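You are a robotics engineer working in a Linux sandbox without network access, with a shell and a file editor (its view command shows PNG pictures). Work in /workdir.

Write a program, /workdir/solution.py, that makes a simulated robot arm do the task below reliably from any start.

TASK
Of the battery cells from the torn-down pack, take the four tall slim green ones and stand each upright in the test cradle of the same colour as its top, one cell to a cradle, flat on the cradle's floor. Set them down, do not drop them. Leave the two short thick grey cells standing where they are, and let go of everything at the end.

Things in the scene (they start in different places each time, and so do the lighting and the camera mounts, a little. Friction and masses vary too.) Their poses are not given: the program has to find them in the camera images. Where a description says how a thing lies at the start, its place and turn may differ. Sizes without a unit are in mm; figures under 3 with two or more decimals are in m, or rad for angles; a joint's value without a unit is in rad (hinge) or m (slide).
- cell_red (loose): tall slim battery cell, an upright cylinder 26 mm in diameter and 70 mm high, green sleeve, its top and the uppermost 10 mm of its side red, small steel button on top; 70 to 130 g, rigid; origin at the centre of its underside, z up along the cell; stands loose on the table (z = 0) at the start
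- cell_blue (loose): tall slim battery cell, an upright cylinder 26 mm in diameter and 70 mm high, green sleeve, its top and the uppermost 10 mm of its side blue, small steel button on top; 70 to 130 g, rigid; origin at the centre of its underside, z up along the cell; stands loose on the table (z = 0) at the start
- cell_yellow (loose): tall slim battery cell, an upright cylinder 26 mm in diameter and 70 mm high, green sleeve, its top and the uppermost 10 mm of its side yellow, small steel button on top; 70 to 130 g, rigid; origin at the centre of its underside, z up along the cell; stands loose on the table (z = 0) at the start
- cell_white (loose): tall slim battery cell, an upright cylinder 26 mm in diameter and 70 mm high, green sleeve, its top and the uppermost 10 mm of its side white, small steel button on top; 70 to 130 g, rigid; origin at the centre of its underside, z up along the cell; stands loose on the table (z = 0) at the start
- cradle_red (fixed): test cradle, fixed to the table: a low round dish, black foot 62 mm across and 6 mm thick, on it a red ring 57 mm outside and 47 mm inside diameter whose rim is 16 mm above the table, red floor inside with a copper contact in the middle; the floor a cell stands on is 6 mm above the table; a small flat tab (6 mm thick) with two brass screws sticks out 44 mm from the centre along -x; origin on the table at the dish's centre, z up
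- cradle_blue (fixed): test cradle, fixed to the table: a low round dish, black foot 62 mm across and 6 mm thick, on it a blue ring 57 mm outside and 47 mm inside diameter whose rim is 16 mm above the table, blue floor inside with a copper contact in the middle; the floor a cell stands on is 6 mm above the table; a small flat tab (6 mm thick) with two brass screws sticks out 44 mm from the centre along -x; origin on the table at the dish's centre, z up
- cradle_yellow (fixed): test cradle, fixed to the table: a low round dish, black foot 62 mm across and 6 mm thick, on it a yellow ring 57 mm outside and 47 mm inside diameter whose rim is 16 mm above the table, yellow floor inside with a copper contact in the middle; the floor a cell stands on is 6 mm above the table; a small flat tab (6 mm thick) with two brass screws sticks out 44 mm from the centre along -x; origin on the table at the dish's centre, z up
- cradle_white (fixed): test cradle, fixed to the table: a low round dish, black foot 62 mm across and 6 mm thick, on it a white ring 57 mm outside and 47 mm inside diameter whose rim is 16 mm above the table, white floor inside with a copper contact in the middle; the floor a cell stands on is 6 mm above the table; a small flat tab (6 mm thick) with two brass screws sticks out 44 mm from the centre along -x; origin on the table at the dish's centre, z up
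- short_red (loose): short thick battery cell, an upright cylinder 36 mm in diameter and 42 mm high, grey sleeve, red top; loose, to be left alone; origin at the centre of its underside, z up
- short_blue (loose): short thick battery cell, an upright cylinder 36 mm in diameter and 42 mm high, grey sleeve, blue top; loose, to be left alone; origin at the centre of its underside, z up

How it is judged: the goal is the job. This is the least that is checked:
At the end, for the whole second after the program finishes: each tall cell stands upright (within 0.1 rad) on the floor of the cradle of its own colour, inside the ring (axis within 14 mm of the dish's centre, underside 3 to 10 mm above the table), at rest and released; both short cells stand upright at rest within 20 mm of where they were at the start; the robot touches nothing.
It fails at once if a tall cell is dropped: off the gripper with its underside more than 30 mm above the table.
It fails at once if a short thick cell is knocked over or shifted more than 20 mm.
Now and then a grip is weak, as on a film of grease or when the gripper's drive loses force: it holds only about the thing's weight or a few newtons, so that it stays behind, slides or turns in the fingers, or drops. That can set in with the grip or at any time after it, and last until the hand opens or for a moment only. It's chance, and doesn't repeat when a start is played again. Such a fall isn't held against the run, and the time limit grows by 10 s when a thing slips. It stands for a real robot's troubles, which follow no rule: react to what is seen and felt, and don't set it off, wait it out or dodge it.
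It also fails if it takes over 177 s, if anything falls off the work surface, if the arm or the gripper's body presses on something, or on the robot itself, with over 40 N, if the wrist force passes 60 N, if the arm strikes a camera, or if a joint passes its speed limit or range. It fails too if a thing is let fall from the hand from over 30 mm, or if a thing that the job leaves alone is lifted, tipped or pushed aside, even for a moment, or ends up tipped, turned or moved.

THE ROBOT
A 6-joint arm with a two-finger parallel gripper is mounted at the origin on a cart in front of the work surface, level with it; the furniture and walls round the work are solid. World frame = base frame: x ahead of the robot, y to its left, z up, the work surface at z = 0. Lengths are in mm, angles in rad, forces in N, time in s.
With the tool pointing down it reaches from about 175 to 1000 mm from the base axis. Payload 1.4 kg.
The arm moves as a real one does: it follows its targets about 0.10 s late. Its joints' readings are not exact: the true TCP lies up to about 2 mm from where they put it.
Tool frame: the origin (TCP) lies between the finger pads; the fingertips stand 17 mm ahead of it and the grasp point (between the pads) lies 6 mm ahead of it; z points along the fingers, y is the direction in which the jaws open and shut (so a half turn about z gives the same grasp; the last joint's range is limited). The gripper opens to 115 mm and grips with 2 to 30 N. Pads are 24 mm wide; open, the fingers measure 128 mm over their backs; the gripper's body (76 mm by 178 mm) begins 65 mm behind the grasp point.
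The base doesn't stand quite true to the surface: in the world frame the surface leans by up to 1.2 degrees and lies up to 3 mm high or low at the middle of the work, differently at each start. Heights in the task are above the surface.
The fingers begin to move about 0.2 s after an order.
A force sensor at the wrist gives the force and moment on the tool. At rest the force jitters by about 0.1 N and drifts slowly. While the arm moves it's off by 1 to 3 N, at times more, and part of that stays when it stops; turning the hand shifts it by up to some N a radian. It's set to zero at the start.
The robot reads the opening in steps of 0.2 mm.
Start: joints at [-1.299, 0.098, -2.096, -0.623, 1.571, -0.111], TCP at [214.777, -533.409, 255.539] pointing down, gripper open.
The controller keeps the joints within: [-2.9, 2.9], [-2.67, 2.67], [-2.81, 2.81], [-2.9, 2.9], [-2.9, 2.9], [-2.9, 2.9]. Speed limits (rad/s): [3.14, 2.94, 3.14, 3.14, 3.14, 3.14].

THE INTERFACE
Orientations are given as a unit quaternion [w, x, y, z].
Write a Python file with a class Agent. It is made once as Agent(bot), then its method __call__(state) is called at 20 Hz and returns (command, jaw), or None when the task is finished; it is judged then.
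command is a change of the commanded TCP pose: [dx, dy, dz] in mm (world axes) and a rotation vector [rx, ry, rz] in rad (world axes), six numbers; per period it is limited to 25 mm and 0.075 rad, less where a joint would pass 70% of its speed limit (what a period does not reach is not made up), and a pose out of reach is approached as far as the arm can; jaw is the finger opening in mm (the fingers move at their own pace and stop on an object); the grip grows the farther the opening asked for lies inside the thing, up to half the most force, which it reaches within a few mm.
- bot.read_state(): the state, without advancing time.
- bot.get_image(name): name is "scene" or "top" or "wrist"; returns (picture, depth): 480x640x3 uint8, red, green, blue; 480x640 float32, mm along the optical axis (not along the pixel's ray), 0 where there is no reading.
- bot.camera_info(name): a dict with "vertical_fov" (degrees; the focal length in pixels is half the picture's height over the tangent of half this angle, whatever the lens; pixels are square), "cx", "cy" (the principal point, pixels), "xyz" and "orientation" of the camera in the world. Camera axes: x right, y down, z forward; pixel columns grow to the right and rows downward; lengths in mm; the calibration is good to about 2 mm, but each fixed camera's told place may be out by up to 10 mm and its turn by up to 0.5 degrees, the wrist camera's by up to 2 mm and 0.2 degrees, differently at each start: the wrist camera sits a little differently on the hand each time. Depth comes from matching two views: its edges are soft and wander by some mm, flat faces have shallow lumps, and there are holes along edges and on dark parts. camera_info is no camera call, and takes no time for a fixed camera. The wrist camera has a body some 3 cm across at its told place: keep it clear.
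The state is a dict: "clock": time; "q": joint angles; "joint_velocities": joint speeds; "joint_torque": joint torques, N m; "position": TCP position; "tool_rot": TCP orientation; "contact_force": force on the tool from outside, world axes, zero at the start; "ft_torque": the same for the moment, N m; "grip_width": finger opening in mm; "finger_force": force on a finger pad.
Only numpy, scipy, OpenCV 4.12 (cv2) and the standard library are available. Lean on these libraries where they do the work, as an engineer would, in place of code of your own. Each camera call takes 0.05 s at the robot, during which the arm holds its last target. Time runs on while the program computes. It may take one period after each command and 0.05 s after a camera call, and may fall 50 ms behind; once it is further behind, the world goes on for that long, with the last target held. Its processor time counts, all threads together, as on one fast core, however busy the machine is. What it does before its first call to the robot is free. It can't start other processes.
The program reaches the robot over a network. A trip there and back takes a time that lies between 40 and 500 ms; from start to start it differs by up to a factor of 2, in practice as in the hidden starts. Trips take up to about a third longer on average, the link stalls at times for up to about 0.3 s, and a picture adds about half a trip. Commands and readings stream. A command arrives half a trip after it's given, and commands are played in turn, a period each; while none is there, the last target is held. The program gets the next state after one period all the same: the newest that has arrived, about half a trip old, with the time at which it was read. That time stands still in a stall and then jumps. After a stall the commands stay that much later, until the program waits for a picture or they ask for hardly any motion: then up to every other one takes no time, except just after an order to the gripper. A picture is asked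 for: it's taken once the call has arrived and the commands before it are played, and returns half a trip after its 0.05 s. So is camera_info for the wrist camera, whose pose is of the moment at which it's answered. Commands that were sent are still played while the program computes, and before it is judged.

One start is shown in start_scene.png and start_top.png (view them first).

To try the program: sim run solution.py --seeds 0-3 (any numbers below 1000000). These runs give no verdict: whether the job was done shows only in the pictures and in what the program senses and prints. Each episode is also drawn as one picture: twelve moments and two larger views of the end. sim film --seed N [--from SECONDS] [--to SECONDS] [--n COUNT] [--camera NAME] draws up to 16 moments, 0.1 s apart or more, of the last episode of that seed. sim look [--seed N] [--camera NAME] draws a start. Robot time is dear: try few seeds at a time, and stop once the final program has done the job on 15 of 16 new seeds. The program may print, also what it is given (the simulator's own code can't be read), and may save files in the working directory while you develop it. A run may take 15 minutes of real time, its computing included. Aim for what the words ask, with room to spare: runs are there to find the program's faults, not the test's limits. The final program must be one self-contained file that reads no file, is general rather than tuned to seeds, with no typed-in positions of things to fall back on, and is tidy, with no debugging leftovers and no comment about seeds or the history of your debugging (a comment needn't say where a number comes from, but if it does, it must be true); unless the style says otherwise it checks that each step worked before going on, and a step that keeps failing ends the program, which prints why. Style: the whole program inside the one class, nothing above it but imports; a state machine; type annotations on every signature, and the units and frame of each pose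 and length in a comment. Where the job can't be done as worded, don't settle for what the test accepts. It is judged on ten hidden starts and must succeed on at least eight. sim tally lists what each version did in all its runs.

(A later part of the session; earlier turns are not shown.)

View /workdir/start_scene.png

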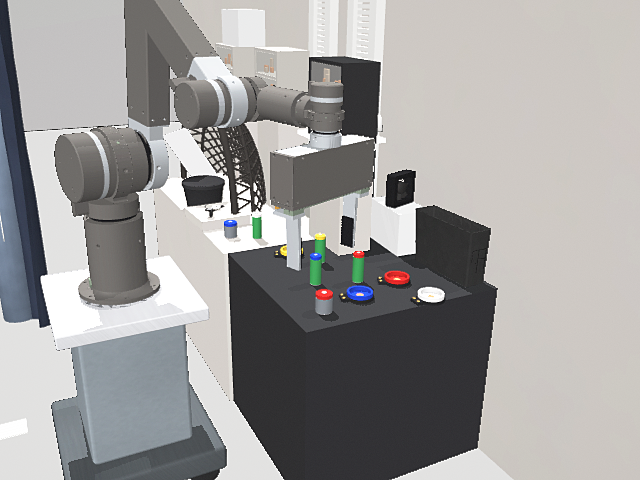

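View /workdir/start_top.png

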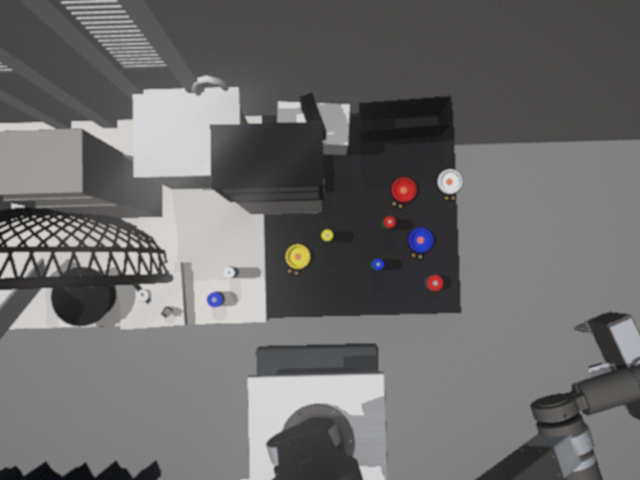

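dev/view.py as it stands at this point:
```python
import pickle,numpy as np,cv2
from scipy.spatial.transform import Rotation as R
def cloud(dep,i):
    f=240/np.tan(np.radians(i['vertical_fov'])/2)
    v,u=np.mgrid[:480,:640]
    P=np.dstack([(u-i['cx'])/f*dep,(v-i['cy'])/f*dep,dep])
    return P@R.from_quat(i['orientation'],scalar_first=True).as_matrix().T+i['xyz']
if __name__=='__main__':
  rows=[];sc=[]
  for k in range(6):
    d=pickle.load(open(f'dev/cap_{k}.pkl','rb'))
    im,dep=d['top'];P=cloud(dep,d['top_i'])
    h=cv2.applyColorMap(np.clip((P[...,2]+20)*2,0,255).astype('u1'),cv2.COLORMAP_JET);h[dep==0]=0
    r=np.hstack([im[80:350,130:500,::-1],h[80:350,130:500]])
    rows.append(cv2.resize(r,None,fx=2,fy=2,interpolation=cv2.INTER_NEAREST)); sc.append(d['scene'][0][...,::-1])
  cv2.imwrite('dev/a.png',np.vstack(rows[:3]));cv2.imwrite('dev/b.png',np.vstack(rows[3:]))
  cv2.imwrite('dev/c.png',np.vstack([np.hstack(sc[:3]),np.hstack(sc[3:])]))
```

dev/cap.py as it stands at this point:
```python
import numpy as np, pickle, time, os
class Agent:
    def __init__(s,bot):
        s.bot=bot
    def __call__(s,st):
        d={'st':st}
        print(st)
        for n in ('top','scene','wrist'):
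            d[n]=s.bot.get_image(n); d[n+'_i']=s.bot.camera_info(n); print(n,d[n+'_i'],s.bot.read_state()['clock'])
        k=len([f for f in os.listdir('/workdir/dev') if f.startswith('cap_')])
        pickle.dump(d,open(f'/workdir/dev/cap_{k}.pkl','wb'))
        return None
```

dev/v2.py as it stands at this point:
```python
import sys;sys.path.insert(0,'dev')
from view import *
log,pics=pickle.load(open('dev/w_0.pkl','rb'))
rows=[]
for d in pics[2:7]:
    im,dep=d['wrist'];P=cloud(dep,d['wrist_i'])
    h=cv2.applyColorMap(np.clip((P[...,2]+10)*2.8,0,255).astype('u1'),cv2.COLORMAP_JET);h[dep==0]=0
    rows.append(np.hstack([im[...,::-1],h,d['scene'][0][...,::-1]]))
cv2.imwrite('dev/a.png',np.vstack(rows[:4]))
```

```bash
cd /workdir; cat > solution.py <<'E'
from __future__ import annotations

from collections import Counter
from collections.abc import Generator
from typing import Any, NamedTuple

import cv2
import numpy as np
from scipy import ndimage
from scipy.optimize import least_squares
from scipy.spatial.transform import Rotation


class Agent:
    """Stands each tall cell in the cradle of its colour.

    Lengths are in mm, angles in rad, forces in N and times in s. Frames:
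      world: the robot's base frame.
      table: the world frame levelled on the work surface (z = 0 on it). Every point, pose and
             height is in this frame unless its comment names another.
      tool:  origin at the TCP, z along the fingers, y along the jaws, x towards the wrist camera.
    A "pose" is [x, y, z, yaw, tilt]: the TCP (mm), the heading of the tool's x axis (rad), and
    the turn about the level jaw axis (rad) that swings the fingers from straight down to that heading.
    """

    class Fault(Exception):
        """A step did not do what it should."""

    class Cell(NamedTuple):
        foot: np.ndarray  # centre of the underside, mm
        axis: np.ndarray  # unit vector from the underside to the top

    class View(NamedTuple):
        rgb: np.ndarray  # one row per pixel that has a sound depth reading
        points: np.ndarray  # the same pixels in space, mm, table frame
        pixels: np.ndarray  # their (row, column)

    Command = tuple[np.ndarray, float]  # TCP step (mm and rad, world axes), jaw opening (mm)
    Motion = Generator[Command, None, Any]
    Step = Generator[Command, None, str]  # a state's commands; it returns the next state's name

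    # The things, mm.
    COLOURS = ("red", "blue", "yellow", "white")
    CELL_RADIUS, CELL_HEIGHT, SLEEVE_HEIGHT, BUTTON_HEIGHT = 13.0, 70.0, 60.0, 2.0
    SHORT_RADIUS, SHORT_HEIGHT = 18.0, 42.0
    FOOT_RADIUS, RIM_RADIUS, RIM_HEIGHT, FLOOR_HEIGHT = 31.0, 26.0, 16.0, 6.0
    UP = np.array([0.0, 0.0, 1.0])

    # The arm's links, mm, and the joint range that plans may use, rad.
    SHOULDER_HEIGHT, SIDE_OFFSET = 276.99, 63.92
    UPPER_ARM, FOREARM, WRIST_LINK, HAND_LENGTH = 434.44, 443.94, 168.39, 194.87
    JOINT_LOW = np.array([-2.0, -1.5, -2.78, -2.2, 0.45, -2.8])
    JOINT_HIGH = np.array([2.0, 1.5, -0.5, 1.0, 2.7, 2.8])
    GRASP_POINT = np.array([0.0, 0.0, 6.0])  # mm, tool frame

    # The space that is mapped (low and high corner) and the map's cell size, mm.
    MAP_LOW, MAP_HIGH, VOXEL = np.array([250.0, -430.0, 0.0]), np.array([820.0, 470.0, 520.0]), 6.0

    PERIOD = 0.05  # s
    JAW_WIDE, JAW_OPEN, JAW_SHUT = 110.0, 50.0, 18.0  # mm
    GRIP_HEIGHT = 47.0  # grasp point above a standing cell's underside, mm
    HOVER = 75.0  # the TCP's look-out above a grasp, mm
    CARRY_HEIGHTS = (24.0, 60.0, 100.0)  # underside of a carried cell, in order of preference, mm
    ROOMY, TIGHT = 16.0, 3.0  # wanted and least clearance, mm
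    SEATED = 8.0  # a placed cell's greatest distance from its cradle's centre, mm
    MAX_TRIES = 6  # per cell

    def __init__(self, bot: Any) -> None:
        self.bot = bot
        self.rng = np.random.default_rng(0)
        self.machine = self.run()
        self.state: dict[str, Any] = {}
        self.level, self.origin = np.eye(3), np.zeros(3)  # table frame in the world: axes, origin (mm)
        self.sent_position = np.zeros(3)  # commanded TCP, mm, world frame
        self.sent_rotation = Rotation.identity()  # commanded tool axes, world frame
        self.pose = np.zeros(5)  # commanded pose
        self.home = np.zeros(5)  # start pose, out of the top camera's way
        self.jaw = self.JAW_WIDE  # commanded opening, mm
        self.lenses: dict[str, dict[str, Any]] = {}  # camera_info by camera
        self.mount = (np.eye(3), np.zeros(3))  # wrist camera in the tool frame: axes, place (mm)
        self.room = np.zeros((1, 1, 1))  # distance to the furniture, mm, on the map's grid
        self.ground = np.zeros((1, 1))  # distance to the edge of the free surface, mm, same grid
        self.map_shift = np.zeros(3)  # from the table frame to the map's, mm
        self.lookouts = np.zeros((0, 3))  # points whose views cover the surface, mm
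        self.cells: dict[str, Agent.Cell] = {}  # table frame
        self.cradles: dict[str, np.ndarray] = {}  # centre of the dish's floor, mm
        self.shorts: list[np.ndarray] = []  # centre of the underside, mm
        self.colour = ""  # the cell being worked on
        self.held: Agent.Cell | None = None  # that cell while it is in the hand, tool frame
        self.grasp = np.zeros(5)  # pose in which it is taken
        self.goal = self.Cell(np.zeros(3), self.UP)  # where it is to be put, table frame
        self.tries: Counter[str] = Counter()

    def __call__(self, state: dict[str, Any]) -> Command | None:
        self.state = state
        return next(self.machine, None)

    # ------------------------------------------------------------------ state machine

    def run(self) -> Motion:
        states = {
            "map": self.do_map, "survey": self.do_survey, "choose": self.do_choose,
            "approach": self.do_approach, "grip": self.do_grip, "lift": self.do_lift,
            "carry": self.do_carry, "set down": self.do_set_down, "release": self.do_release,
            "recover": self.do_recover, "find": self.do_find, "inspect": self.do_inspect,
        }
        self.sent_position = np.array(self.state["position"], float)
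        self.sent_rotation = self.rotation(self.state["tool_rot"])
        heading = self.sent_rotation.apply([1.0, 0.0, 0.0])
        self.pose = self.home = np.r_[self.sent_position, np.arctan2(heading[1], heading[0]), 0.0]
        name = "map"
        while name != "done":
            try:
                name = yield from states[name]()
            except self.Fault as fault:
                self.say(f"{name} {self.colour}: {fault}")
                self.tries[self.colour] += 1
                if self.tries[self.colour] > self.MAX_TRIES + 2 * (self.held is not None):
                    self.say(f"giving up, '{name}' keeps failing: {fault}")
                    return
                name = "recover" if self.colour else name

    def do_map(self) -> Step:
        """Map the furniture and the free surface with the top camera."""
        yield from self.wait(1)
        self.lenses = {name: self.bot.camera_info(name) for name in ("top", "wrist")}
        tool = self.rotation(self.state["tool_rot"]).inv()
        self.mount = ((tool * self.rotation(self.lenses["wrist"]["orientation"])).as_matrix(),
                      tool.apply(self.lenses["wrist"]["xyz"] - self.state["position"]))
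        view = self.look_from_top()
        self.cells = self.find_standing(view)
        self.shorts = [top * [1, 1, 0] for top, _ in self.find_tops(view, self.SHORT_RADIUS, 33, 50)]
        if len(self.cells) < 2:
            raise self.Fault("the top camera does not show the cells")
        self.build_map(view.points)
        return "survey"

    def do_survey(self) -> Step:
        """Measure the surface and everything on it with the wrist camera, which is the truer one."""
        views = []
        for point in self.lookouts:
            views.append((yield from self.look_at(point, 370.0 - 25.0 * self.tries[""])))
        level, origin = self.fit_surface(np.vstack([view.points[::40] for view in views]))
        self.level, self.origin = self.level @ level, self.origin + self.level @ origin
        views = [view._replace(points=(view.points - origin) @ level) for view in views]
        cells, cradles = {}, {}
        for view in views:
            for colour, cell in self.find_standing(view).items():
                cells.setdefault(colour, []).append(cell.foot)
            for colour, centre in self.find_cradles(view).items():
                cradles.setdefault(colour, []).append(centre)
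        feet = {colour: np.median(seen, axis=0) for colour, seen in cells.items()}
        shifts = [cell.foot - feet[colour] for colour, cell in self.cells.items() if colour in feet]
        unseen = set(self.COLOURS) - (set(cradles) & (set(feet) | set(self.cells)))
        if unseen or not shifts:
            raise self.Fault(f"cell or cradle not seen: {sorted(unseen)}")
        self.map_shift = np.median(shifts, axis=0) * [1, 1, 0]
        feet = {colour: cell.foot - self.map_shift for colour, cell in self.cells.items()} | feet
        self.cells = {colour: self.Cell(foot * [1, 1, 0], self.UP) for colour, foot in feet.items()}
        self.cradles = {colour: np.median(seen, axis=0) for colour, seen in cradles.items()}
        self.shorts = [foot - self.map_shift for foot in self.shorts]
        return "choose"

    def do_choose(self) -> Step:
        """Go on with the nearest cell that is not in its cradle yet."""
        yield from self.wait(1)
        left = [colour for colour in self.COLOURS if not self.is_seated(colour)]
        if not left:
            self.colour = ""
            return "inspect"
        if self.colour not in left:
            self.colour = min(left, key=lambda c: np.linalg.norm(self.cells[c].foot[:2] - self.pose[:2]))
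        return "approach"

    def do_approach(self) -> Step:
        """Hover over the cell and measure it from there."""
        self.jaw = self.JAW_OPEN
        self.grasp, self.goal = self.plan_transfer()
        yield from self.travel(self.raised(self.grasp, self.HOVER))
        before = self.cells[self.colour]
        cell = self.locate((yield from self.look()))
        if cell is None:
            raise self.Fault("the cell is not where it was")
        self.cells[self.colour] = cell
        if np.linalg.norm(cell.foot - before.foot) > 8 or cell.axis @ before.axis < np.cos(0.1):
            raise self.Fault("the cell has moved")
        self.grasp[:3] += self.middle(cell) - self.middle(before)
        return "grip"

    def do_grip(self) -> Step:
        yield from self.move(np.r_[self.grasp[:2], self.pose[2:]], 100.0)
        yield from self.move(self.grasp, 90.0)
        yield from self.trim()
        self.jaw = self.JAW_SHUT
        yield from self.wait_for_jaw()
        if not self.is_gripping():
            raise self.Fault(f"the fingers closed to {self.state['grip_width']:.1f} mm")
        held = self.to_tool(self.cells[self.colour], self.grasp)
        self.held = self.Cell(held.foot * [1, 0, 1], held.axis * [1, 0, 1])
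        self.held = self.measure_held((yield from self.look()))
        return "lift"

    def do_lift(self) -> Step:
        """Lift the cell a little and see that it came along."""
        rise = max(self.CARRY_HEIGHTS[0] - self.lowest(self.cells[self.colour]), 12.0)
        yield from self.move(self.raised(self.pose, rise), 60.0, watch_grip=True)
        self.check_held((yield from self.look()))
        return "carry"

    def do_carry(self) -> Step:
        yield from self.carry_over_goal(watch_grip=True)
        view = yield from self.look()
        self.check_held(view)
        self.aim_at_cradle(view)
        return "set down"

    def do_set_down(self) -> Step:
        """Lower the cell until the wrist feels it stand."""
        place = self.pose.copy()
        place[:3] += self.goal.foot - self.to_table(self.held, self.pose).foot
        yield from self.move(np.r_[place[:2], self.pose[2:]], 60.0)
        yield from self.move(self.raised(place, 4.0), 50.0)
        yield from self.trim()
        yield from self.touch_down(9.0)
        return "release"

    def do_release(self) -> Step:
        if self.held is not None:
            self.cells[self.colour] = self.to_table(self.held, self.pose)
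        self.jaw = self.JAW_OPEN
        yield from self.wait_for_jaw()
        if self.state["grip_width"] < self.JAW_OPEN - 5:
            raise self.Fault("the fingers did not open")
        self.held = None
        if self.pose[2] < self.GRIP_HEIGHT + self.HOVER:
            yield from self.move(np.r_[self.pose[:2], self.GRIP_HEIGHT + self.HOVER + 10, self.pose[3:]], 120.0)
        return "find"

    def do_recover(self) -> Step:
        """After a fault, put down what is still in the hand so that it can be taken afresh."""
        view = yield from self.look()
        if self.held is None or not self.is_gripping():
            return "release"
        try:
            self.held = self.measure_held(view)
        except self.Fault:
            return "release"
        cell = self.to_table(self.held, self.pose)
        if self.lowest(cell) < 2.5 and cell.axis[2] > np.cos(0.2):
            return "release"
        self.goal = self.Cell(self.nearest_rest(cell.foot), self.UP)
        if np.linalg.norm((self.goal.foot - cell.foot)[:2]) > 8 or cell.axis[2] < np.cos(0.1):
            yield from self.move(self.raised(self.pose, max(self.CARRY_HEIGHTS[0] - self.lowest(cell), 0.0)), 60.0)
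            yield from self.carry_over_goal(watch_grip=False)
        return "set down"

    def do_find(self) -> Step:
        """See where the cell is: from here, else from above its last place, else all over."""
        last = self.middle(self.cells[self.colour]) * [1, 1, 0]
        cell = self.locate((yield from self.look()))
        for point in [last, *sorted(self.lookouts, key=lambda p: np.linalg.norm(p - last))]:
            if cell is None:
                self.jaw = self.JAW_WIDE
                cell = self.locate((yield from self.look_at(point, 350.0)))
        if cell is None:
            raise self.Fault("the cell is nowhere to be seen")
        self.cells[self.colour] = cell
        if self.is_seated(self.colour):
            off = np.linalg.norm((cell.foot - self.cradles[self.colour])[:2])
            self.say(f"{self.colour} stands in its cradle, {off:.1f} mm off centre")
        elif np.allclose(self.goal.foot, self.cradles[self.colour]):
            self.tries[self.colour] += 1
        if self.tries[self.colour] > self.MAX_TRIES and not self.is_seated(self.colour):
            self.say(f"giving up, the {self.colour} cell keeps ending up outside its cradle")
            return "done"
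        return "choose"

    def do_inspect(self) -> Step:
        """Withdraw, and check the whole job with the top camera."""
        yield from self.travel(self.home)
        yield from self.settle()
        view = self.look_from_top()
        standing = self.find_standing(view)
        for colour, centre in self.cradles.items():
            cell = standing.get(colour)
            if cell is None or np.linalg.norm((cell.foot - self.map_shift - centre)[:2]) > 2 * self.SEATED:
                if self.tries["inspect " + colour] == 0:
                    self.tries["inspect " + colour] += 1
                    self.colour = colour
                    return "find"
        self.say("all four cells stand in their cradles")
        return "done"

    def say(self, text: str) -> None:
        print(f"{self.state['clock']:6.1f} s  {text}")

    def is_seated(self, colour: str) -> bool:
        cell = self.cells[colour]
        offset = cell.foot - self.cradles[colour]  # mm
        return bool(cell.axis[2] > np.cos(0.1) and np.linalg.norm(offset[:2]) < self.SEATED and abs(offset[2]) < 5)

    def is_gripping(self) -> bool:
        return abs(self.state["grip_width"] - 2 * self.CELL_RADIUS) < 3.0

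    def check_held(self, view: View) -> None:
        """Fault if the cell has slid or turned in the fingers since it was last measured."""
        if not self.is_gripping():
            raise self.Fault("the cell has left the fingers")
        before, self.held = self.held, self.measure_held(view)
        slip = np.linalg.norm(self.top(self.held) - self.top(before))  # mm
        if slip > 3.0 or self.held.axis @ before.axis < np.cos(0.12):
            raise self.Fault(f"the cell has slipped {slip:.1f} mm in the fingers")

    def aim_at_cradle(self, view: View) -> None:
        """If the goal is the cradle, measure its ring again, in the view that shows the held cell."""
        if np.allclose(self.goal.foot, self.cradles[self.colour]):
            centre, cover = self.fit_ring(view, self.goal.foot)
            if cover > 0.35:
                self.cradles[self.colour] = centre
                self.goal = self.Cell(centre, self.UP)

    # ------------------------------------------------------------------ motion

    def command(self, pose: np.ndarray) -> Command:
        """The step that takes the commanded TCP to a pose."""
        position = self.level @ pose[:3] + self.origin  # mm, world frame
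        rotation = Rotation.from_matrix(self.level @ self.axes(pose))
        step = np.r_[position - self.sent_position, (rotation * self.sent_rotation.inv()).as_rotvec()]
        self.pose, self.sent_position, self.sent_rotation = pose.copy(), position, rotation
        return step, self.jaw

    def wait(self, periods: int) -> Motion:
        for _ in range(periods):
            yield self.command(self.pose)

    def settle(self) -> Motion:
        """Wait until all commands have been played; the wrist camera only answers after them."""
        yield from self.wait(5)
        self.bot.camera_info("wrist")
        self.state = self.bot.read_state()

    def trim(self) -> Motion:
        """Come to rest and take up what the arm is short of its commanded place."""
        yield from self.settle()
        error = self.sent_position - self.state["position"]  # mm, world frame
        if np.linalg.norm(error) > 8.0:
            raise self.Fault(f"the arm stopped {np.linalg.norm(error):.0f} mm short")
        if np.linalg.norm(error) > 1.5:
            self.sent_position = self.sent_position - error
            yield from self.settle()

    def wait_for_jaw(self) -> Motion:
        """Wait until the fingers have reached their opening or have stopped on something."""
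        yield from self.wait(4)
        yield from self.settle()
        for _ in range(15):
            width = self.state["grip_width"]  # mm
            if abs(width - self.jaw) < 2.0 or (self.jaw < width and self.state["finger_force"] > 10.0):
                return
            yield from self.wait(2)

    def move(self, target: np.ndarray, speed: float, watch_grip: bool = False) -> Motion:
        """Go straight to a pose at up to `speed` (mm/s); fault on a collision or a failing grip."""
        start, change = self.pose.copy(), target - self.pose
        poses = self.between(start, target)
        joint_travel = np.abs(np.diff(self.joints(poses)[0], axis=0)).max() * (len(poses) - 1)  # rad
        distance = np.linalg.norm(change[:3])  # mm
        cruise = max(distance / speed, np.linalg.norm(change[3:]) / 1.0, joint_travel / 1.4)  # s
        ramp = np.hanning(int(min(0.45, 0.15 + cruise) / self.PERIOD) + 2)[1:-1]
        profile = np.convolve(np.ones(int(cruise / self.PERIOD) + 1), ramp)
        force = np.array(self.state["contact_force"])  # N, world axes
        for share in np.cumsum(profile) / profile.sum():
            if np.linalg.norm(self.state["contact_force"] - force) > 14.0:
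                yield from self.back_off(start)
                raise self.Fault("the hand has run into something")
            if watch_grip and not (self.is_gripping() and self.state["finger_force"] > 6.0):
                raise self.Fault("the grip has given way")
            yield self.command(start + share * change)

    def back_off(self, start: np.ndarray) -> Motion:
        """Retrace the current move, which began at the pose `start`, to 5 mm before where the hand is."""
        reach = np.linalg.norm(self.sent_position - self.state["position"]) + 5.0  # mm
        share = min(1.0, reach / max(np.linalg.norm((start - self.pose)[:3]), 1e-6))
        for pose in self.between(self.pose, self.pose + share * (start - self.pose)):
            yield self.command(pose)

    def touch_down(self, depth: float) -> Motion:
        """Creep down by at most `depth` (mm) until the surface takes the load."""
        rest = self.state["contact_force"][2]  # N
        bottom = self.pose[2] - depth  # mm
        sag = self.state["position"][2] - self.sent_position[2]  # mm
        while self.pose[2] > bottom:
            yield self.command(self.raised(self.pose, -4.0 * self.PERIOD))
            if self.state["contact_force"][2] - rest > 3.0:
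                overrun = self.state["position"][2] - sag - self.sent_position[2]  # mm
                yield self.command(self.raised(self.pose, np.clip(overrun - 0.5, 0.0, 3.0)))
                return

    def travel(self, target: np.ndarray) -> Motion:
        """Take the empty hand to a pose, above the cells and round the furniture."""
        low = np.array([260.0, -400.0, min(self.pose[2], target[2], 130.0), -1.6, -0.3])
        high = np.array([620.0, 300.0, 280.0, 1.6, 0.45])
        path = self.plan_path(self.pose, target, low, high)
        if path is None:
            raise self.Fault("no free path for the hand")
        for pose in path:
            yield from self.move(pose, 260.0)

    def carry_over_goal(self, watch_grip: bool) -> Motion:
        """Take the held cell over its goal, round the other things if there is a way, else over them."""
        places, room = self.placings(self.held, self.goal)
        if room.max() < 0:
            raise self.Fault("no room to put the cell down")
        place = places[np.argmax(np.minimum(room, self.ROOMY) - 3.0 * np.abs(places[:, 3] - self.pose[3]))]
        end = self.raised(place, self.CARRY_HEIGHTS[0] - self.lowest(self.goal))
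        for height in self.CARRY_HEIGHTS:
            ends = np.array([self.pose, end])
            low = np.r_[ends[:, :2].min(0) - 130, ends[:, 2].min(), ends[:, 3].min() - 0.7, ends[:, 4].min()]
            high = np.r_[ends[:, :2].max(0) + 130, ends[:, 2].max(), ends[:, 3].max() + 0.7, ends[:, 4].max()]
            high[2] += height - self.CARRY_HEIGHTS[0]
            path = self.plan_path(self.pose, end, low, high)
            if path is not None:
                for pose in path:
                    yield from self.move(pose, 150.0, watch_grip)
                return
        raise self.Fault("no free path for the cell")

    def look_at(self, point: np.ndarray, distance: float) -> Generator[Command, None, View]:
        """Picture a point (mm) with the wrist camera from about `distance` (mm), as steeply as there is room for."""
        bearing = np.arctan2(point[1], point[0])
        poses = np.array([[0, 0, 0, bearing + turn, tilt]
                          for turn in np.linspace(-0.9, 0.9, 7) for tilt in np.linspace(0.0, 0.7, 8)])
        poses[:, :3] = point - self.axes(poses) @ (self.mount[1] + distance * self.mount[0][:, 2])
        score = (np.minimum(self.clearance(poses), 45.0) - 25.0 * np.abs(poses[:, 4] - 0.25)
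                 - 5.0 * np.abs(poses[:, 3] - bearing / 2))
        yield from self.travel(poses[np.argmax(score)])
        return (yield from self.look())

    # ------------------------------------------------------------------ planning

    def plan_transfer(self) -> tuple[np.ndarray, Cell]:
        """The grasp pose and the goal for the current cell that leave the most room at both ends."""
        cell = self.cells[self.colour]
        goal = self.Cell(self.cradles[self.colour], self.UP)
        bearing = np.arctan2(cell.foot[1], cell.foot[0])
        best, best_score = None, -np.inf
        for tilt in (0.15, 0.3, 0.0, 0.45, 0.6):
            grasps = np.array([[0, 0, 0, bearing + turn, tilt] for turn in np.linspace(-1.6, 1.6, 17)])
            grasps[:, :3] = cell.foot + self.GRIP_HEIGHT * cell.axis - self.axes(grasps) @ self.GRASP_POINT
            room = np.minimum(self.column_clearance(grasps),
                              self.placings(self.to_tool(cell, grasps[0]), goal)[1].max())
            score = np.minimum(room, self.ROOMY) - 2.0 * np.abs(grasps[:, 3] - bearing) - 4.0 * abs(tilt - 0.15)
            score[room < self.TIGHT] = -np.inf
            if score.max() > best_score:
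                best, best_score = grasps[np.argmax(score)], score.max()
        if best is None:
            raise self.Fault("no grasp has room at both the cell and its cradle")
        return best, goal

    def placings(self, held: Cell, goal: Cell) -> tuple[np.ndarray, np.ndarray]:
        """Poses that stand a cell held so (tool frame) at the goal, and the clearance (mm) of each."""
        tilt = np.arctan2(held.axis[0], -held.axis[2])
        bearing = np.arctan2(goal.foot[1], goal.foot[0])
        poses = np.array([[0, 0, 0, bearing + turn, tilt] for turn in np.linspace(-2.6, 2.6, 27)])
        poses[:, :3] = goal.foot - self.axes(poses) @ held.foot
        return poses, self.column_clearance(poses)

    def nearest_rest(self, point: np.ndarray) -> np.ndarray:
        """The nearest place to a point (mm) where the held cell can stand: its cradle or free surface."""
        offsets = np.mgrid[-150:151:6, -150:151:6, 0:1].reshape(3, -1).T  # mm
        spots = point * [1, 1, 0] + offsets
        free = (self.distance_to_things(spots + 3 * self.UP) > self.CELL_RADIUS + 5) & self.on_surface(spots, 20.0)
        spots = np.vstack([self.cradles[self.colour], spots[free]])
        return spots[np.argmin(np.linalg.norm((spots - point)[:, :2], axis=1))]

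    def plan_path(self, start: np.ndarray, end: np.ndarray, low: np.ndarray, high: np.ndarray) -> list[np.ndarray] | None:
        """Waypoints from one pose to another by RRT-Connect, sampled between the poses `low` and `high`."""
        weights = np.array([1, 1, 1, 100, 150])  # mm per unit of each pose coordinate
        ends = np.array([start, end])
        end_room = self.clearance(ends, self.held) - 1.5  # mm

        def reach(a: np.ndarray, b: np.ndarray) -> np.ndarray | None:
            """The last free pose on the line from a to b; less room will do near an end that has less."""
            poses = self.between(a, b)
            away = np.linalg.norm((poses[:, None] - ends) * weights, axis=2)
            needed = np.minimum(self.ROOMY, (end_room + 0.15 * np.maximum(away - 40, 0)).min(axis=1))
            blocked = np.flatnonzero(self.clearance(poses, self.held) < needed)
            return b if not len(blocked) else poses[blocked[0] - 2] if blocked[0] > 3 else None

        if end_room[1] < -2.0:
            return None
        if reach(start, end) is end:
            return [end]
        trees = [[[start]], [[end]]]  # each node is kept as its path from the root
        for attempt in range(160):
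            target, branches = self.rng.uniform(low, high), {}
            for side in (attempt % 2, 1 - attempt % 2):
                branch = min(trees[side], key=lambda path: np.linalg.norm((path[-1] - target) * weights))
                reached = reach(branch[-1], target)
                if reached is None:
                    break
                branches[side] = branch + [reached]
                trees[side].append(branches[side])
                if len(branches) == 2 and reached is target:
                    path = branches[0] + branches[1][-2::-1]
                    for _ in range(3):
                        path = self.shorten(path[::-1], reach)[::-1]
                        path = self.shorten(path, reach)
                    return path[1:]
                target = reached
        return None

    @staticmethod
    def shorten(path: list[np.ndarray], reach: Any) -> list[np.ndarray]:
        """Drop the corners of a path of poses that are not needed, and draw the others in."""
        path, i = list(path), 1
        while i < len(path) - 1:
            before, after = path[i - 1], path[i + 1]
            if reach(before, after) is after:
                del path[i]
                continue
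            for towards in ((before + after) / 2, before):
                corner = 0.65 * path[i] + 0.35 * towards
                if reach(before, corner) is corner and reach(corner, after) is after:
                    path[i] = corner
                    break
            i += 1
        return path

    def column_clearance(self, poses: np.ndarray) -> np.ndarray:
        """The least clearance (mm) of the open hand on its way straight down to each pose."""
        rises = np.array([0.0, 25.0, 50.0, self.HOVER + 10])  # mm
        column = poses[:, None] + rises[:, None] * np.eye(5)[2]
        return self.clearance(column.reshape(-1, 5)).reshape(len(poses), -1).min(axis=1)

    def clearance(self, poses: np.ndarray, held: Cell | None = None) -> np.ndarray:
        """Distance (mm) from the hand, the wrist and a held cell to the nearest obstacle, per pose.

        It is negative for a pose that the arm cannot take. The cell being worked on is no obstacle.
        """
        q, wrist, fold = self.joints(poses)
        hand = poses[:, None, :3] + self.hand_points() @ self.axes(poses).transpose(0, 2, 1)
        room = np.minimum(self.distance_to_all(hand).min(axis=1), self.distance_to_all(wrist).min(axis=1) - 38.0)
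        room = np.minimum(room, np.minimum(4.0 * hand[..., 2].min(axis=1), wrist[..., 2].min(axis=1) - 38.0))
        if held is not None:
            spine = held.foot + np.outer([3.0, 20.0, 38.0, 55.0], held.axis)  # mm, tool frame
            spine = poses[:, None, :3] + spine @ self.axes(poses).transpose(0, 2, 1)
            under = spine[:, :1] - 14.0 * self.UP
            room = np.minimum(room, self.distance_to_all(spine).min(axis=1) - self.CELL_RADIUS + 12.0)
            room = np.minimum(room, self.distance_to_all(under).min(axis=1) - self.CELL_RADIUS + 20.0)
        reachable = ((q > self.JOINT_LOW) & (q < self.JOINT_HIGH)).all(axis=1) & (fold > 125.0)
        return np.where(reachable, room, -100.0)

    def hand_points(self) -> np.ndarray:
        """Points on the surface of the hand at its commanded opening, mm, tool frame."""
        inner = max(self.jaw, 2 * self.CELL_RADIUS) / 2
        boxes = [
            ([-38, -89, -155], [38, 89, -59], 19),  # body
            ([-58, -15, -105], [-38, 15, -65], 15),  # bracket on its back
            ([-34, -34, -245], [34, 34, -155], 34),  # last joint
            (self.mount[1] - 18, self.mount[1] + 18, 18),  # wrist camera
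            ([-12, inner, -59], [12, inner + 7, 17], 12),  # fingers
            ([-12, -inner - 7, -59], [12, -inner, 17], 12),
        ]
        points = []
        for low, high, spacing in boxes:
            counts = np.ceil(np.subtract(high, low) / spacing).astype(int)
            grid = np.indices(counts + 1).reshape(3, -1).T / counts
            points.append(low + grid[((grid == 0) | (grid == 1)).any(axis=1)] * np.subtract(high, low))
        return np.vstack(points)

    def distance_to_all(self, points: np.ndarray) -> np.ndarray:
        """Distance (mm) from points (mm) to the furniture or the things on the surface."""
        index = np.rint((points + self.map_shift - self.MAP_LOW) / self.VOXEL).astype(int)
        inside = np.clip(index, 0, np.array(self.room.shape) - 1)
        room = self.room[inside[..., 0], inside[..., 1], inside[..., 2]]
        room = room + self.VOXEL * np.abs(index - inside)[..., :2].max(axis=-1)
        low = points[..., 2] < self.CELL_HEIGHT + 2 * self.ROOMY
        room[low] = np.minimum(room[low], self.distance_to_things(points[low]))
        return room

    def distance_to_things(self, points: np.ndarray) -> np.ndarray:
        """Distance (mm) from points (mm) to the cradles and to the cells not being worked on."""
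        solids = [(cell, self.CELL_RADIUS, self.CELL_HEIGHT + self.BUTTON_HEIGHT)
                  for colour, cell in self.cells.items() if colour != self.colour]
        solids += [(self.Cell(foot, self.UP), self.SHORT_RADIUS + 2, self.SHORT_HEIGHT + 4) for foot in self.shorts]
        for centre in self.cradles.values():
            foot = centre * [1, 1, 0]
            solids.append((self.Cell(foot, self.UP), self.FOOT_RADIUS, self.RIM_HEIGHT))
            solids.append((self.Cell(foot - [28, 0, 0], self.UP), 21.0, self.FLOOR_HEIGHT))  # the tab
        return np.min([self.cylinder_distance(points, *solid) for solid in solids], axis=0)

    def on_surface(self, points: np.ndarray, margin: float) -> np.ndarray:
        """Whether points (mm) are over the work surface, `margin` (mm) from its edge and the furniture."""
        index = (points + self.map_shift - self.MAP_LOW)[:, :2] / self.VOXEL
        return ndimage.map_coordinates(self.ground, index.T, order=1) > margin

    def joints(self, poses: np.ndarray) -> tuple[np.ndarray, np.ndarray, np.ndarray]:
        """Per pose: joint angles (rad), points along the wrist (mm), and its distance from the base axis (mm)."""
        axes = self.level @ self.axes(poses)
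        last = poses[:, :3] @ self.level.T + self.origin - self.HAND_LENGTH * axes[:, :, 2]  # mm, world frame
        radius = np.maximum(np.hypot(last[:, 0], last[:, 1]), self.SIDE_OFFSET)
        base = np.arctan2(last[:, 1], last[:, 0]) - np.arcsin(self.SIDE_OFFSET / radius)
        swing = Rotation.from_rotvec(np.outer(base, self.UP))
        pitch, roll, spin = (swing.inv() * Rotation.from_matrix(axes * [1, -1, -1])).as_euler("YXZ").T
        out = np.sqrt(radius**2 - self.SIDE_OFFSET**2) - self.WRIST_LINK * np.cos(pitch)  # mm from the shoulder
        up = last[:, 2] + self.WRIST_LINK * np.sin(pitch) - self.SHOULDER_HEIGHT
        cosine = (out**2 + up**2 - self.UPPER_ARM**2 - self.FOREARM**2) / (2 * self.UPPER_ARM * self.FOREARM)
        elbow = np.arccos(np.clip(cosine, -1, 1))
        shoulder = np.arctan2(out, up) - np.arctan2(self.FOREARM * np.sin(elbow),
                                                    self.UPPER_ARM + self.FOREARM * np.cos(elbow))
        q = np.c_[base, shoulder, -elbow, pitch - shoulder - elbow + np.pi / 2, roll + np.pi / 2, -spin]
        link = swing.apply(np.c_[np.cos(pitch), 0 * pitch, -np.sin(pitch)]) * self.WRIST_LINK
        side = swing.apply([0.0, -1.0, 0.0])
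        wrist = [last - share * link for share in (0.25, 0.5, 0.75, 1.0)] + [last - link + s * side for s in (50, 100)]
        return q, (np.stack(wrist, axis=1) - self.origin) @ self.level, out

    # ------------------------------------------------------------------ perception

    def look(self) -> Generator[Command, None, View]:
        """Come to rest and take a wrist picture."""
        yield from self.wait(6)
        rgb, depth = self.bot.get_image("wrist")
        self.state = self.bot.read_state()
        axes, place = self.tool_frame()
        return self.unproject(rgb, depth, self.lenses["wrist"], axes @ self.mount[0], place + axes @ self.mount[1], 12.0)

    def look_from_top(self) -> View:
        """A top picture, levelled on the surface that it shows; across, it is in the map's frame."""
        lens = self.lenses["top"]
        view = self.unproject(*self.bot.get_image("top"), lens, self.rotation(lens["orientation"]).as_matrix(),
                              lens["xyz"], 150.0)
        level, origin = self.fit_surface(view.points[::5])
        return view._replace(points=(view.points - origin) @ level)

    def unproject(self, rgb: np.ndarray, depth: np.ndarray, lens: dict[str, Any], axes: np.ndarray,
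                  place: np.ndarray, jump: float) -> View:
        """Pixels as points, for a camera with these axes and place (mm), less those at depth steps over `jump` (mm)."""
        depth = cv2.medianBlur(depth, 3)
        step = cv2.morphologyEx(depth, cv2.MORPH_GRADIENT, np.ones((3, 3), np.uint8))
        rows, columns = np.nonzero((depth > 0) & (step < jump))
        focal = depth.shape[0] / 2 / np.tan(np.radians(lens["vertical_fov"]) / 2)  # pixels
        rays = np.c_[(columns - lens["cx"]) / focal, (rows - lens["cy"]) / focal, np.ones(len(rows))]
        return self.View(rgb[rows, columns], rays * depth[rows, columns, None] @ axes.T + place, np.c_[rows, columns])

    def fit_surface(self, points: np.ndarray) -> tuple[np.ndarray, np.ndarray]:
        """Axes and origin (mm) of the work surface in the frame of the points (mm)."""
        points = points[((points > self.MAP_LOW) & (points < self.MAP_HIGH))[:, :2].all(axis=1)]
        design, plane = np.c_[points[:, :2], np.ones(len(points))], np.zeros(3)
        for band in (30.0, 12.0, 6.0, 4.0):  # mm
            near = np.abs(points[:, 2] - design @ plane) < band
            if near.sum() < 500:
                raise self.Fault("the work surface is not in view")
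            plane = np.linalg.lstsq(design[near], points[near, 2], rcond=None)[0]
        return Rotation.from_rotvec([plane[1], -plane[0], 0.0]).as_matrix(), plane[2] * self.UP

    def build_map(self, points: np.ndarray) -> None:
        """Make the distance maps and the look-outs from the top camera's points (mm, map frame)."""
        for foot in [cell.foot for cell in self.cells.values()] + self.shorts:
            on_cell = (np.linalg.norm((points - foot)[:, :2], axis=1) < 34) & (points[:, 2] < 90)
            points = np.where(on_cell[:, None], points * [1, 1, 0], points)
        shape = np.ceil((self.MAP_HIGH - self.MAP_LOW) / self.VOXEL).astype(int)
        index = np.rint((points - self.MAP_LOW)[:, :2] / self.VOXEL).astype(int)
        inside = ((index >= 0) & (index < shape[:2])).all(axis=1)
        heights = np.full(shape[:2], -1000.0)  # mm
        np.maximum.at(heights, tuple(index[inside].T), points[inside, 2])
        heights = np.where(heights > -1000, heights, ndimage.grey_closing(heights, size=5))
        solid = (heights[..., None] > 25.0) & (heights[..., None] > self.VOXEL * np.arange(shape[2]))
        self.room = ndimage.distance_transform_edt(~solid, sampling=self.VOXEL) - self.VOXEL / 2
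        parts, _ = ndimage.label(np.abs(heights - 5.0) < 20.0)
        surface = ndimage.binary_fill_holes(parts == np.argmax(np.bincount(parts[parts > 0])))
        self.ground = ndimage.distance_transform_edt(surface, sampling=self.VOXEL)
        spots = (np.argwhere(self.ground > 30.0) * self.VOXEL + self.MAP_LOW[:2]).astype(np.float32)
        centres = cv2.kmeans(spots, 4, None, (cv2.TERM_CRITERIA_MAX_ITER, 20, 0), 3, cv2.KMEANS_PP_CENTERS)[2]
        self.lookouts = np.c_[centres, np.zeros(4)][np.argsort(np.arctan2(centres[:, 1], centres[:, 0]))]

    def find_tops(self, view: View, radius: float, low: float, high: float) -> list[tuple[np.ndarray, str]]:
        """Centre (mm) and colour of each free-standing level disc of this radius between two heights (mm)."""
        band = (view.points[:, 2] > low) & (view.points[:, 2] < high)
        image = np.zeros(view.pixels.max(axis=0) + 1, bool)
        image[tuple(view.pixels[band].T)] = True
        labels = ndimage.label(image)[0][tuple(view.pixels[band].T)]
        points, rgb, around = view.points[band], view.rgb[band], view.points[::7]
        tops = []
        for label in np.flatnonzero(np.bincount(labels, minlength=1) > 25):
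            blob, paint = points[labels == label], rgb[labels == label]
            height = np.percentile(blob[:, 2], 65)  # mm
            top = blob[:, 2] > height - 7.0
            hull = cv2.convexHull(blob[top, :2].astype(np.float32))
            moments = cv2.moments(hull)
            if not 0.6 < moments["m00"] / (np.pi * radius**2) < 1.5:
                continue
            centre = np.array([moments["m10"], moments["m01"]]) / moments["m00"]
            spread = np.linalg.norm(blob[:, :2] - centre, axis=1)  # mm
            core = spread < 0.75 * radius
            ring = np.abs(np.linalg.norm(around[:, :2] - centre, axis=1) - radius - 17.0) < 6.0
            if (cv2.minEnclosingCircle(hull)[1] < 1.35 * radius and core.sum() > 0.2 * top.sum()
                    and ring.any() and np.mean(around[ring, 2] < 22.0) > 0.6):
                tops.append((np.r_[centre, np.median(blob[core, 2])], self.colour_of(paint[core & (spread > 0.35 * radius)])))
        return tops

    def find_standing(self, view: View) -> dict[str, Cell]:
        """The tall cells that stand upright in a view, by colour."""
        return {colour: self.Cell(top - self.CELL_HEIGHT * self.UP, self.UP)
                for top, colour in self.find_tops(view, self.CELL_RADIUS, 58, 88)}

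    def find_cradles(self, view: View) -> dict[str, np.ndarray]:
        """The centre of the floor (mm) of each cradle in a view, by colour."""
        grid = 2.0  # mm
        rim = view.points[np.abs(view.points[:, 2] - self.RIM_HEIGHT) < 4.5, :2]
        bins = [np.arange(low, high, grid) for low, high in zip(self.MAP_LOW[:2], self.MAP_HIGH[:2])]
        image = (np.histogram2d(*rim.T, bins)[0] > 0).astype(np.float32)
        off = np.abs(np.hypot(*np.mgrid[-20:21, -20:21]) * grid - self.RIM_RADIUS)  # mm from the rim
        on, beside = off < 2.0, (off > 6.0) & (off < 11.0)
        match = cv2.filter2D(image, -1, on / on.sum() - beside / beside.sum())
        cradles = {}
        for peak in np.argwhere((match > 0.45) & (match == ndimage.maximum_filter(match, 21))):
            centre, cover = self.fit_ring(view, np.r_[self.MAP_LOW[:2] + (peak + 0.5) * grid, 0.0])
            spread = np.linalg.norm((view.points - centre)[:, :2], axis=1)  # mm
            if cover > 0.6:
                cradles[self.colour_of(view.rgb[(spread > 12) & (spread < self.RIM_RADIUS)])] = centre
        return cradles

    def fit_ring(self, view: View, guess: np.ndarray) -> tuple[np.ndarray, float]:
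        """The centre of the floor (mm) of the cradle near a point (mm), and the share of its rim that is seen."""
        rim = view.points[np.abs(view.points[:, 2] - self.RIM_HEIGHT) < 4.0, :2]
        rim = rim[np.abs(np.linalg.norm(rim - guess[:2], axis=1) - self.RIM_RADIUS) < 9.0]
        if len(rim) < 50:
            return guess, 0.0
        fit = least_squares(lambda c: np.linalg.norm(rim - c, axis=1) - self.RIM_RADIUS, guess[:2],
                            loss="soft_l1", f_scale=2.0)
        spokes = rim[np.abs(fit.fun) < 3.0] - fit.x
        sectors = np.histogram(np.arctan2(spokes[:, 1], spokes[:, 0]), 24, (-np.pi, np.pi))[0]
        return np.r_[fit.x, self.FLOOR_HEIGHT], float(np.mean(sectors > 8))

    def locate(self, view: View) -> Cell | None:
        """The current cell in a view of the empty hand."""
        return self.find_standing(view).get(self.colour)

    def measure_held(self, view: View) -> Cell:
        """The cell between the fingers, tool frame, from the strip of it that they leave in view."""
        axes, place = self.tool_frame()
        points = (view.points[view.points[:, 2] > self.RIM_HEIGHT + 4] - place) @ axes  # mm, tool frame
        points = points[(np.abs(points[:, 1]) < 8.0) & (np.linalg.norm(points - self.GRASP_POINT, axis=1) < 55.0)]
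        if len(points) < 300:
            raise self.Fault("the cell is not seen between the fingers")
        points = points[::len(points) // 300]
        angle = np.arctan2(self.held.axis[0], -self.held.axis[2])

        def cell(x: np.ndarray) -> Agent.Cell:
            """x: the top's centre along the tool's x and z (mm), and the turn in the fingers (rad)."""
            axis = np.array([np.sin(x[2]), 0.0, -np.cos(x[2])])
            return self.Cell(np.array([x[0], 0.0, x[1]]) - self.CELL_HEIGHT * axis, axis)

        def misfit(x: np.ndarray) -> np.ndarray:
            return self.cylinder_distance(points, cell(x), self.CELL_RADIUS, self.CELL_HEIGHT)

        highest = points[np.argsort(points @ self.held.axis)[-60:]].mean(axis=0)
        fits = [least_squares(misfit, [top[0], top[2], angle + turn], loss="soft_l1", x_scale=[1, 1, 0.03], max_nfev=25)
                for top, turn in ((self.top(self.held), 0.0), (highest, 0.0), (highest, 0.5), (highest, -0.5))]
        return cell(min(fits, key=lambda fit: fit.cost + 20.0 * abs(fit.x[2] - angle)).x)

    @staticmethod
    def colour_of(rgb: np.ndarray) -> str:
        hue, saturation, _ = cv2.cvtColor(np.median(rgb, axis=0).astype(np.uint8)[None, None], cv2.COLOR_RGB2HSV)[0, 0]
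        if saturation < 65:
            return "white"
        return "red" if hue < 14 or hue > 155 else "yellow" if hue < 45 else "green" if hue < 90 else "blue"

    # ------------------------------------------------------------------ geometry

    def tool_frame(self) -> tuple[np.ndarray, np.ndarray]:
        """The tool's measured axes and TCP (mm) in the table frame."""
        return (self.level.T @ self.rotation(self.state["tool_rot"]).as_matrix(),
                (self.state["position"] - self.origin) @ self.level)

    def to_tool(self, cell: Cell, pose: np.ndarray) -> Cell:
        """A cell in the table frame, as seen from the tool at a pose."""
        return self.Cell((cell.foot - pose[:3]) @ self.axes(pose), cell.axis @ self.axes(pose))

    def to_table(self, cell: Cell, pose: np.ndarray) -> Cell:
        """A cell in the frame of the tool at a pose, in the table frame."""
        return self.Cell(pose[:3] + self.axes(pose) @ cell.foot, self.axes(pose) @ cell.axis)

    def top(self, cell: Cell) -> np.ndarray:
        """The centre of a cell's top, mm, in the cell's frame of reference."""
        return cell.foot + self.CELL_HEIGHT * cell.axis

    def middle(self, cell: Cell) -> np.ndarray:
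        """The middle of a cell, mm, in the cell's frame of reference."""
        return cell.foot + self.CELL_HEIGHT / 2 * cell.axis

    def lowest(self, cell: Cell) -> float:
        """The height (mm) of a cell's lowest point."""
        return min(cell.foot[2], self.top(cell)[2]) - self.CELL_RADIUS * np.linalg.norm(cell.axis[:2])

    @staticmethod
    def cylinder_distance(points: np.ndarray, cell: Cell, radius: float, height: float) -> np.ndarray:
        """Signed distance (mm) from points (mm) to a cylinder of this size (mm) given in the same frame."""
        offset = points - cell.foot
        along = offset @ cell.axis
        side = np.sqrt(np.maximum(np.einsum("ij,ij->i", offset, offset) - along**2, 0.0)) - radius
        end = np.abs(along - height / 2) - height / 2
        return np.hypot(np.maximum(side, 0), np.maximum(end, 0)) + np.minimum(np.maximum(side, end), 0)

    @staticmethod
    def axes(poses: np.ndarray) -> np.ndarray:
        """The tool's axes (columns, table frame) at one pose or at several."""
        return Rotation.from_euler("ZY", poses[..., 3:] * [1, -1]).as_matrix() * [1, -1, -1]

    @staticmethod
    def between(start: np.ndarray, end: np.ndarray) -> np.ndarray:
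        """Poses on the line between two, close enough that no part of the hand skips much over 10 mm."""
        change = end - start
        return np.linspace(start, end, int((np.linalg.norm(change[:3]) + 120 * np.linalg.norm(change[3:])) / 10) + 2)

    @staticmethod
    def raised(pose: np.ndarray, rise: float) -> np.ndarray:
        """The pose `rise` (mm) higher."""
        return pose + [0, 0, rise, 0, 0]

    @staticmethod
    def rotation(quaternion: np.ndarray) -> Rotation:
        """From [w, x, y, z]."""
        return Rotation.from_quat(np.roll(quaternion, -1))
E
cat > dev/off.py <<'E'
import sys,time;sys.path[:0]=['dev','.']
from view import *
from solution import Agent
np.set_printoptions(precision=2,suppress=True,linewidth=200)
class Bot:
    def __init__(s,d):s.d=d
    def camera_info(s,n):return s.d[n+'_i']
    def get_image(s,n):return s.d[n]
    def read_state(s):return s.d['st']
for k in range(6):
    d=pickle.load(open(f'dev/cap_{k}.pkl','rb'));a=Agent(Bot(d));t=time.time()
    a(d['st']);a(d['st'])
    print(k,time.time()-t,{c:v.foot for c,v in a.cells.items()},a.shorts);print(a.lookouts.ravel())
    if k==5:
        print(a.joints(a.home[None])[0],d['st']['q'])
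        log,pics=pickle.load(open('dev/w_0.pkl','rb'))
        for d in pics[2:]:
            a.bot=Bot(d);g=a.look()
            try:
                while 1: next(g)
            except StopIteration as e: v=e.value
            t=time.time();l,o=a.fit_surface(v.points[::20]);v=v._replace(points=(v.points-o)@l)
            print(o,l[:,2]*100,{c:x.foot for c,x in a.find_standing(v).items()},'\n   ',a.find_cradles(v),a.find_tops(v,18,33,50),time.time()-t)
E
python3 dev/off.py
```

```text
   0.0 s  map : the top camera does not show the cells
0 0.09729456901550293 {} []
[]
   0.0 s  map : the top camera does not show the cells
1 0.16743183135986328 {} []
[]
   0.0 s  map : the top camera does not show the cells
2 0.08597230911254883 {} [array([395.96, 182.61,   0.  ])]
[]
   0.0 s  map : the top camera does not show the cells
3 0.0810859203338623 {'blue': array([418.41, 257.47,  -3.04])} [array([455.33, 147.59,   0.  ]), array([449.62,  77.07,   0.  ])]
[]
   0.0 s  map : the top camera does not show the cells
4 0.06418132781982422 {} [array([ 510.22, -158.45,    0.  ])]
[]
5 0.2778496742248535 {'white': array([ 410.66, -152.24,   -3.16]), 'blue': array([ 362.2 , -268.98,   -0.78])} [array([ 562.2 , -284.49,    0.  ])]
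[ 395.86 -208.83    0.    565.68 -185.45    0.    399.86    1.13    0.    422.77  210.07    0.  ]
[[-1.3   0.1  -2.1  -0.63  1.57 -0.11]] [-1.3   0.1  -2.1  -0.62  1.57 -0.11]
[0.   0.   6.24] [ 1.23  0.42 99.99] {'white': array([ 421.55, -157.56,    0.07]), 'blue': array([ 372.5 , -275.47,    0.07])} 
    {'red': array([ 485.73, -235.04,    6.  ]), 'blue': array([ 601.2 , -163.72,    6.  ])} [(array([ 571.85, -288.35,   42.07]), 'blue'), (array([ 498.05, -155.28,   41.91]), 'red')] 0.08609819412231445
[0.   0.   6.32] [ 1.1   0.53 99.99] {} 
    {'red': array([ 486.41, -236.49,    6.  ]), 'blue': array([ 602.13, -165.21,    6.  ])} [(array([ 573.1 , -290.23,   42.  ]), 'blue'), (array([ 499.57, -156.72,   41.95]), 'red')] 0.08913040161132812
[0.   0.   6.23] [ 1.18  0.43 99.99] {'yellow': array([440.49,  67.39,   0.08]), 'white': array([ 422.17, -157.53,    0.13])} 
    {'white': array([424.68,  -5.29,   6.  ]), 'blue': array([ 600.86, -162.85,    6.  ])} [(array([ 497.74, -155.1 ,   41.99]), 'red')] 0.08819007873535156
[0.   0.   5.96] [ 1.11  0.35 99.99] {'red': array([494.56, 209.62,   0.07]), 'yellow': array([440.28,  68.33,   0.15])} 
    {'yellow': array([399.88, 228.8 ,   6.  ])} [] 0.05709362030029297
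[0.   0.   5.95] [ 1.15  0.43 99.99] {'yellow': array([440.49,  66.74,   0.04])} 
    {'white': array([424.79,  -5.25,   6.  ])} [(array([ 497.8 , -150.5 ,   41.82]), 'red')] 0.0513758659362793
[0.   0.   6.03] [ 1.37  0.53 99.99] {'white': array([ 418.63, -157.41,    0.09]), 'blue': array([ 370.04, -275.91,    0.19])} 
    {'red': array([ 482.85, -235.13,    6.  ])} [(array([ 494.97, -156.08,   41.85]), 'red')] 0.04483628273010254
[0.   0.   5.63] [ 1.    0.54 99.99] {'blue': array([ 373.4 , -276.61,    0.26])} 
    {'red': array([ 486.38, -236.37,    6.  ])} [(array([ 572.58, -290.33,   41.97]), 'blue')] 0.04835987091064453
[0.   0.   6.79] [ 1.29  0.25 99.99] {} 
    {'red': array([ 485.52, -234.19,    6.  ]), 'blue': array([ 601.31, -163.23,    6.  ])} [(array([ 571.49, -287.35,   42.06]), 'blue'), (array([ 498.25, -154.6 ,   42.02]), 'red')] 0.06992769241333008
[0.   0.   6.26] [ 1.23  0.54 99.99] {'blue': array([ 372.94, -276.33,    0.04]), 'white': array([ 421.17, -158.59,    0.01])} 
    {'red': array([ 485.41, -235.68,    6.  ]), 'blue': array([ 601.26, -164.54,    6.  ])} [(array([ 571.31, -289.16,   41.95]), 'blue'), (array([ 498.03, -156.13,   41.96]), 'red')] 0.07987499237060547
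```

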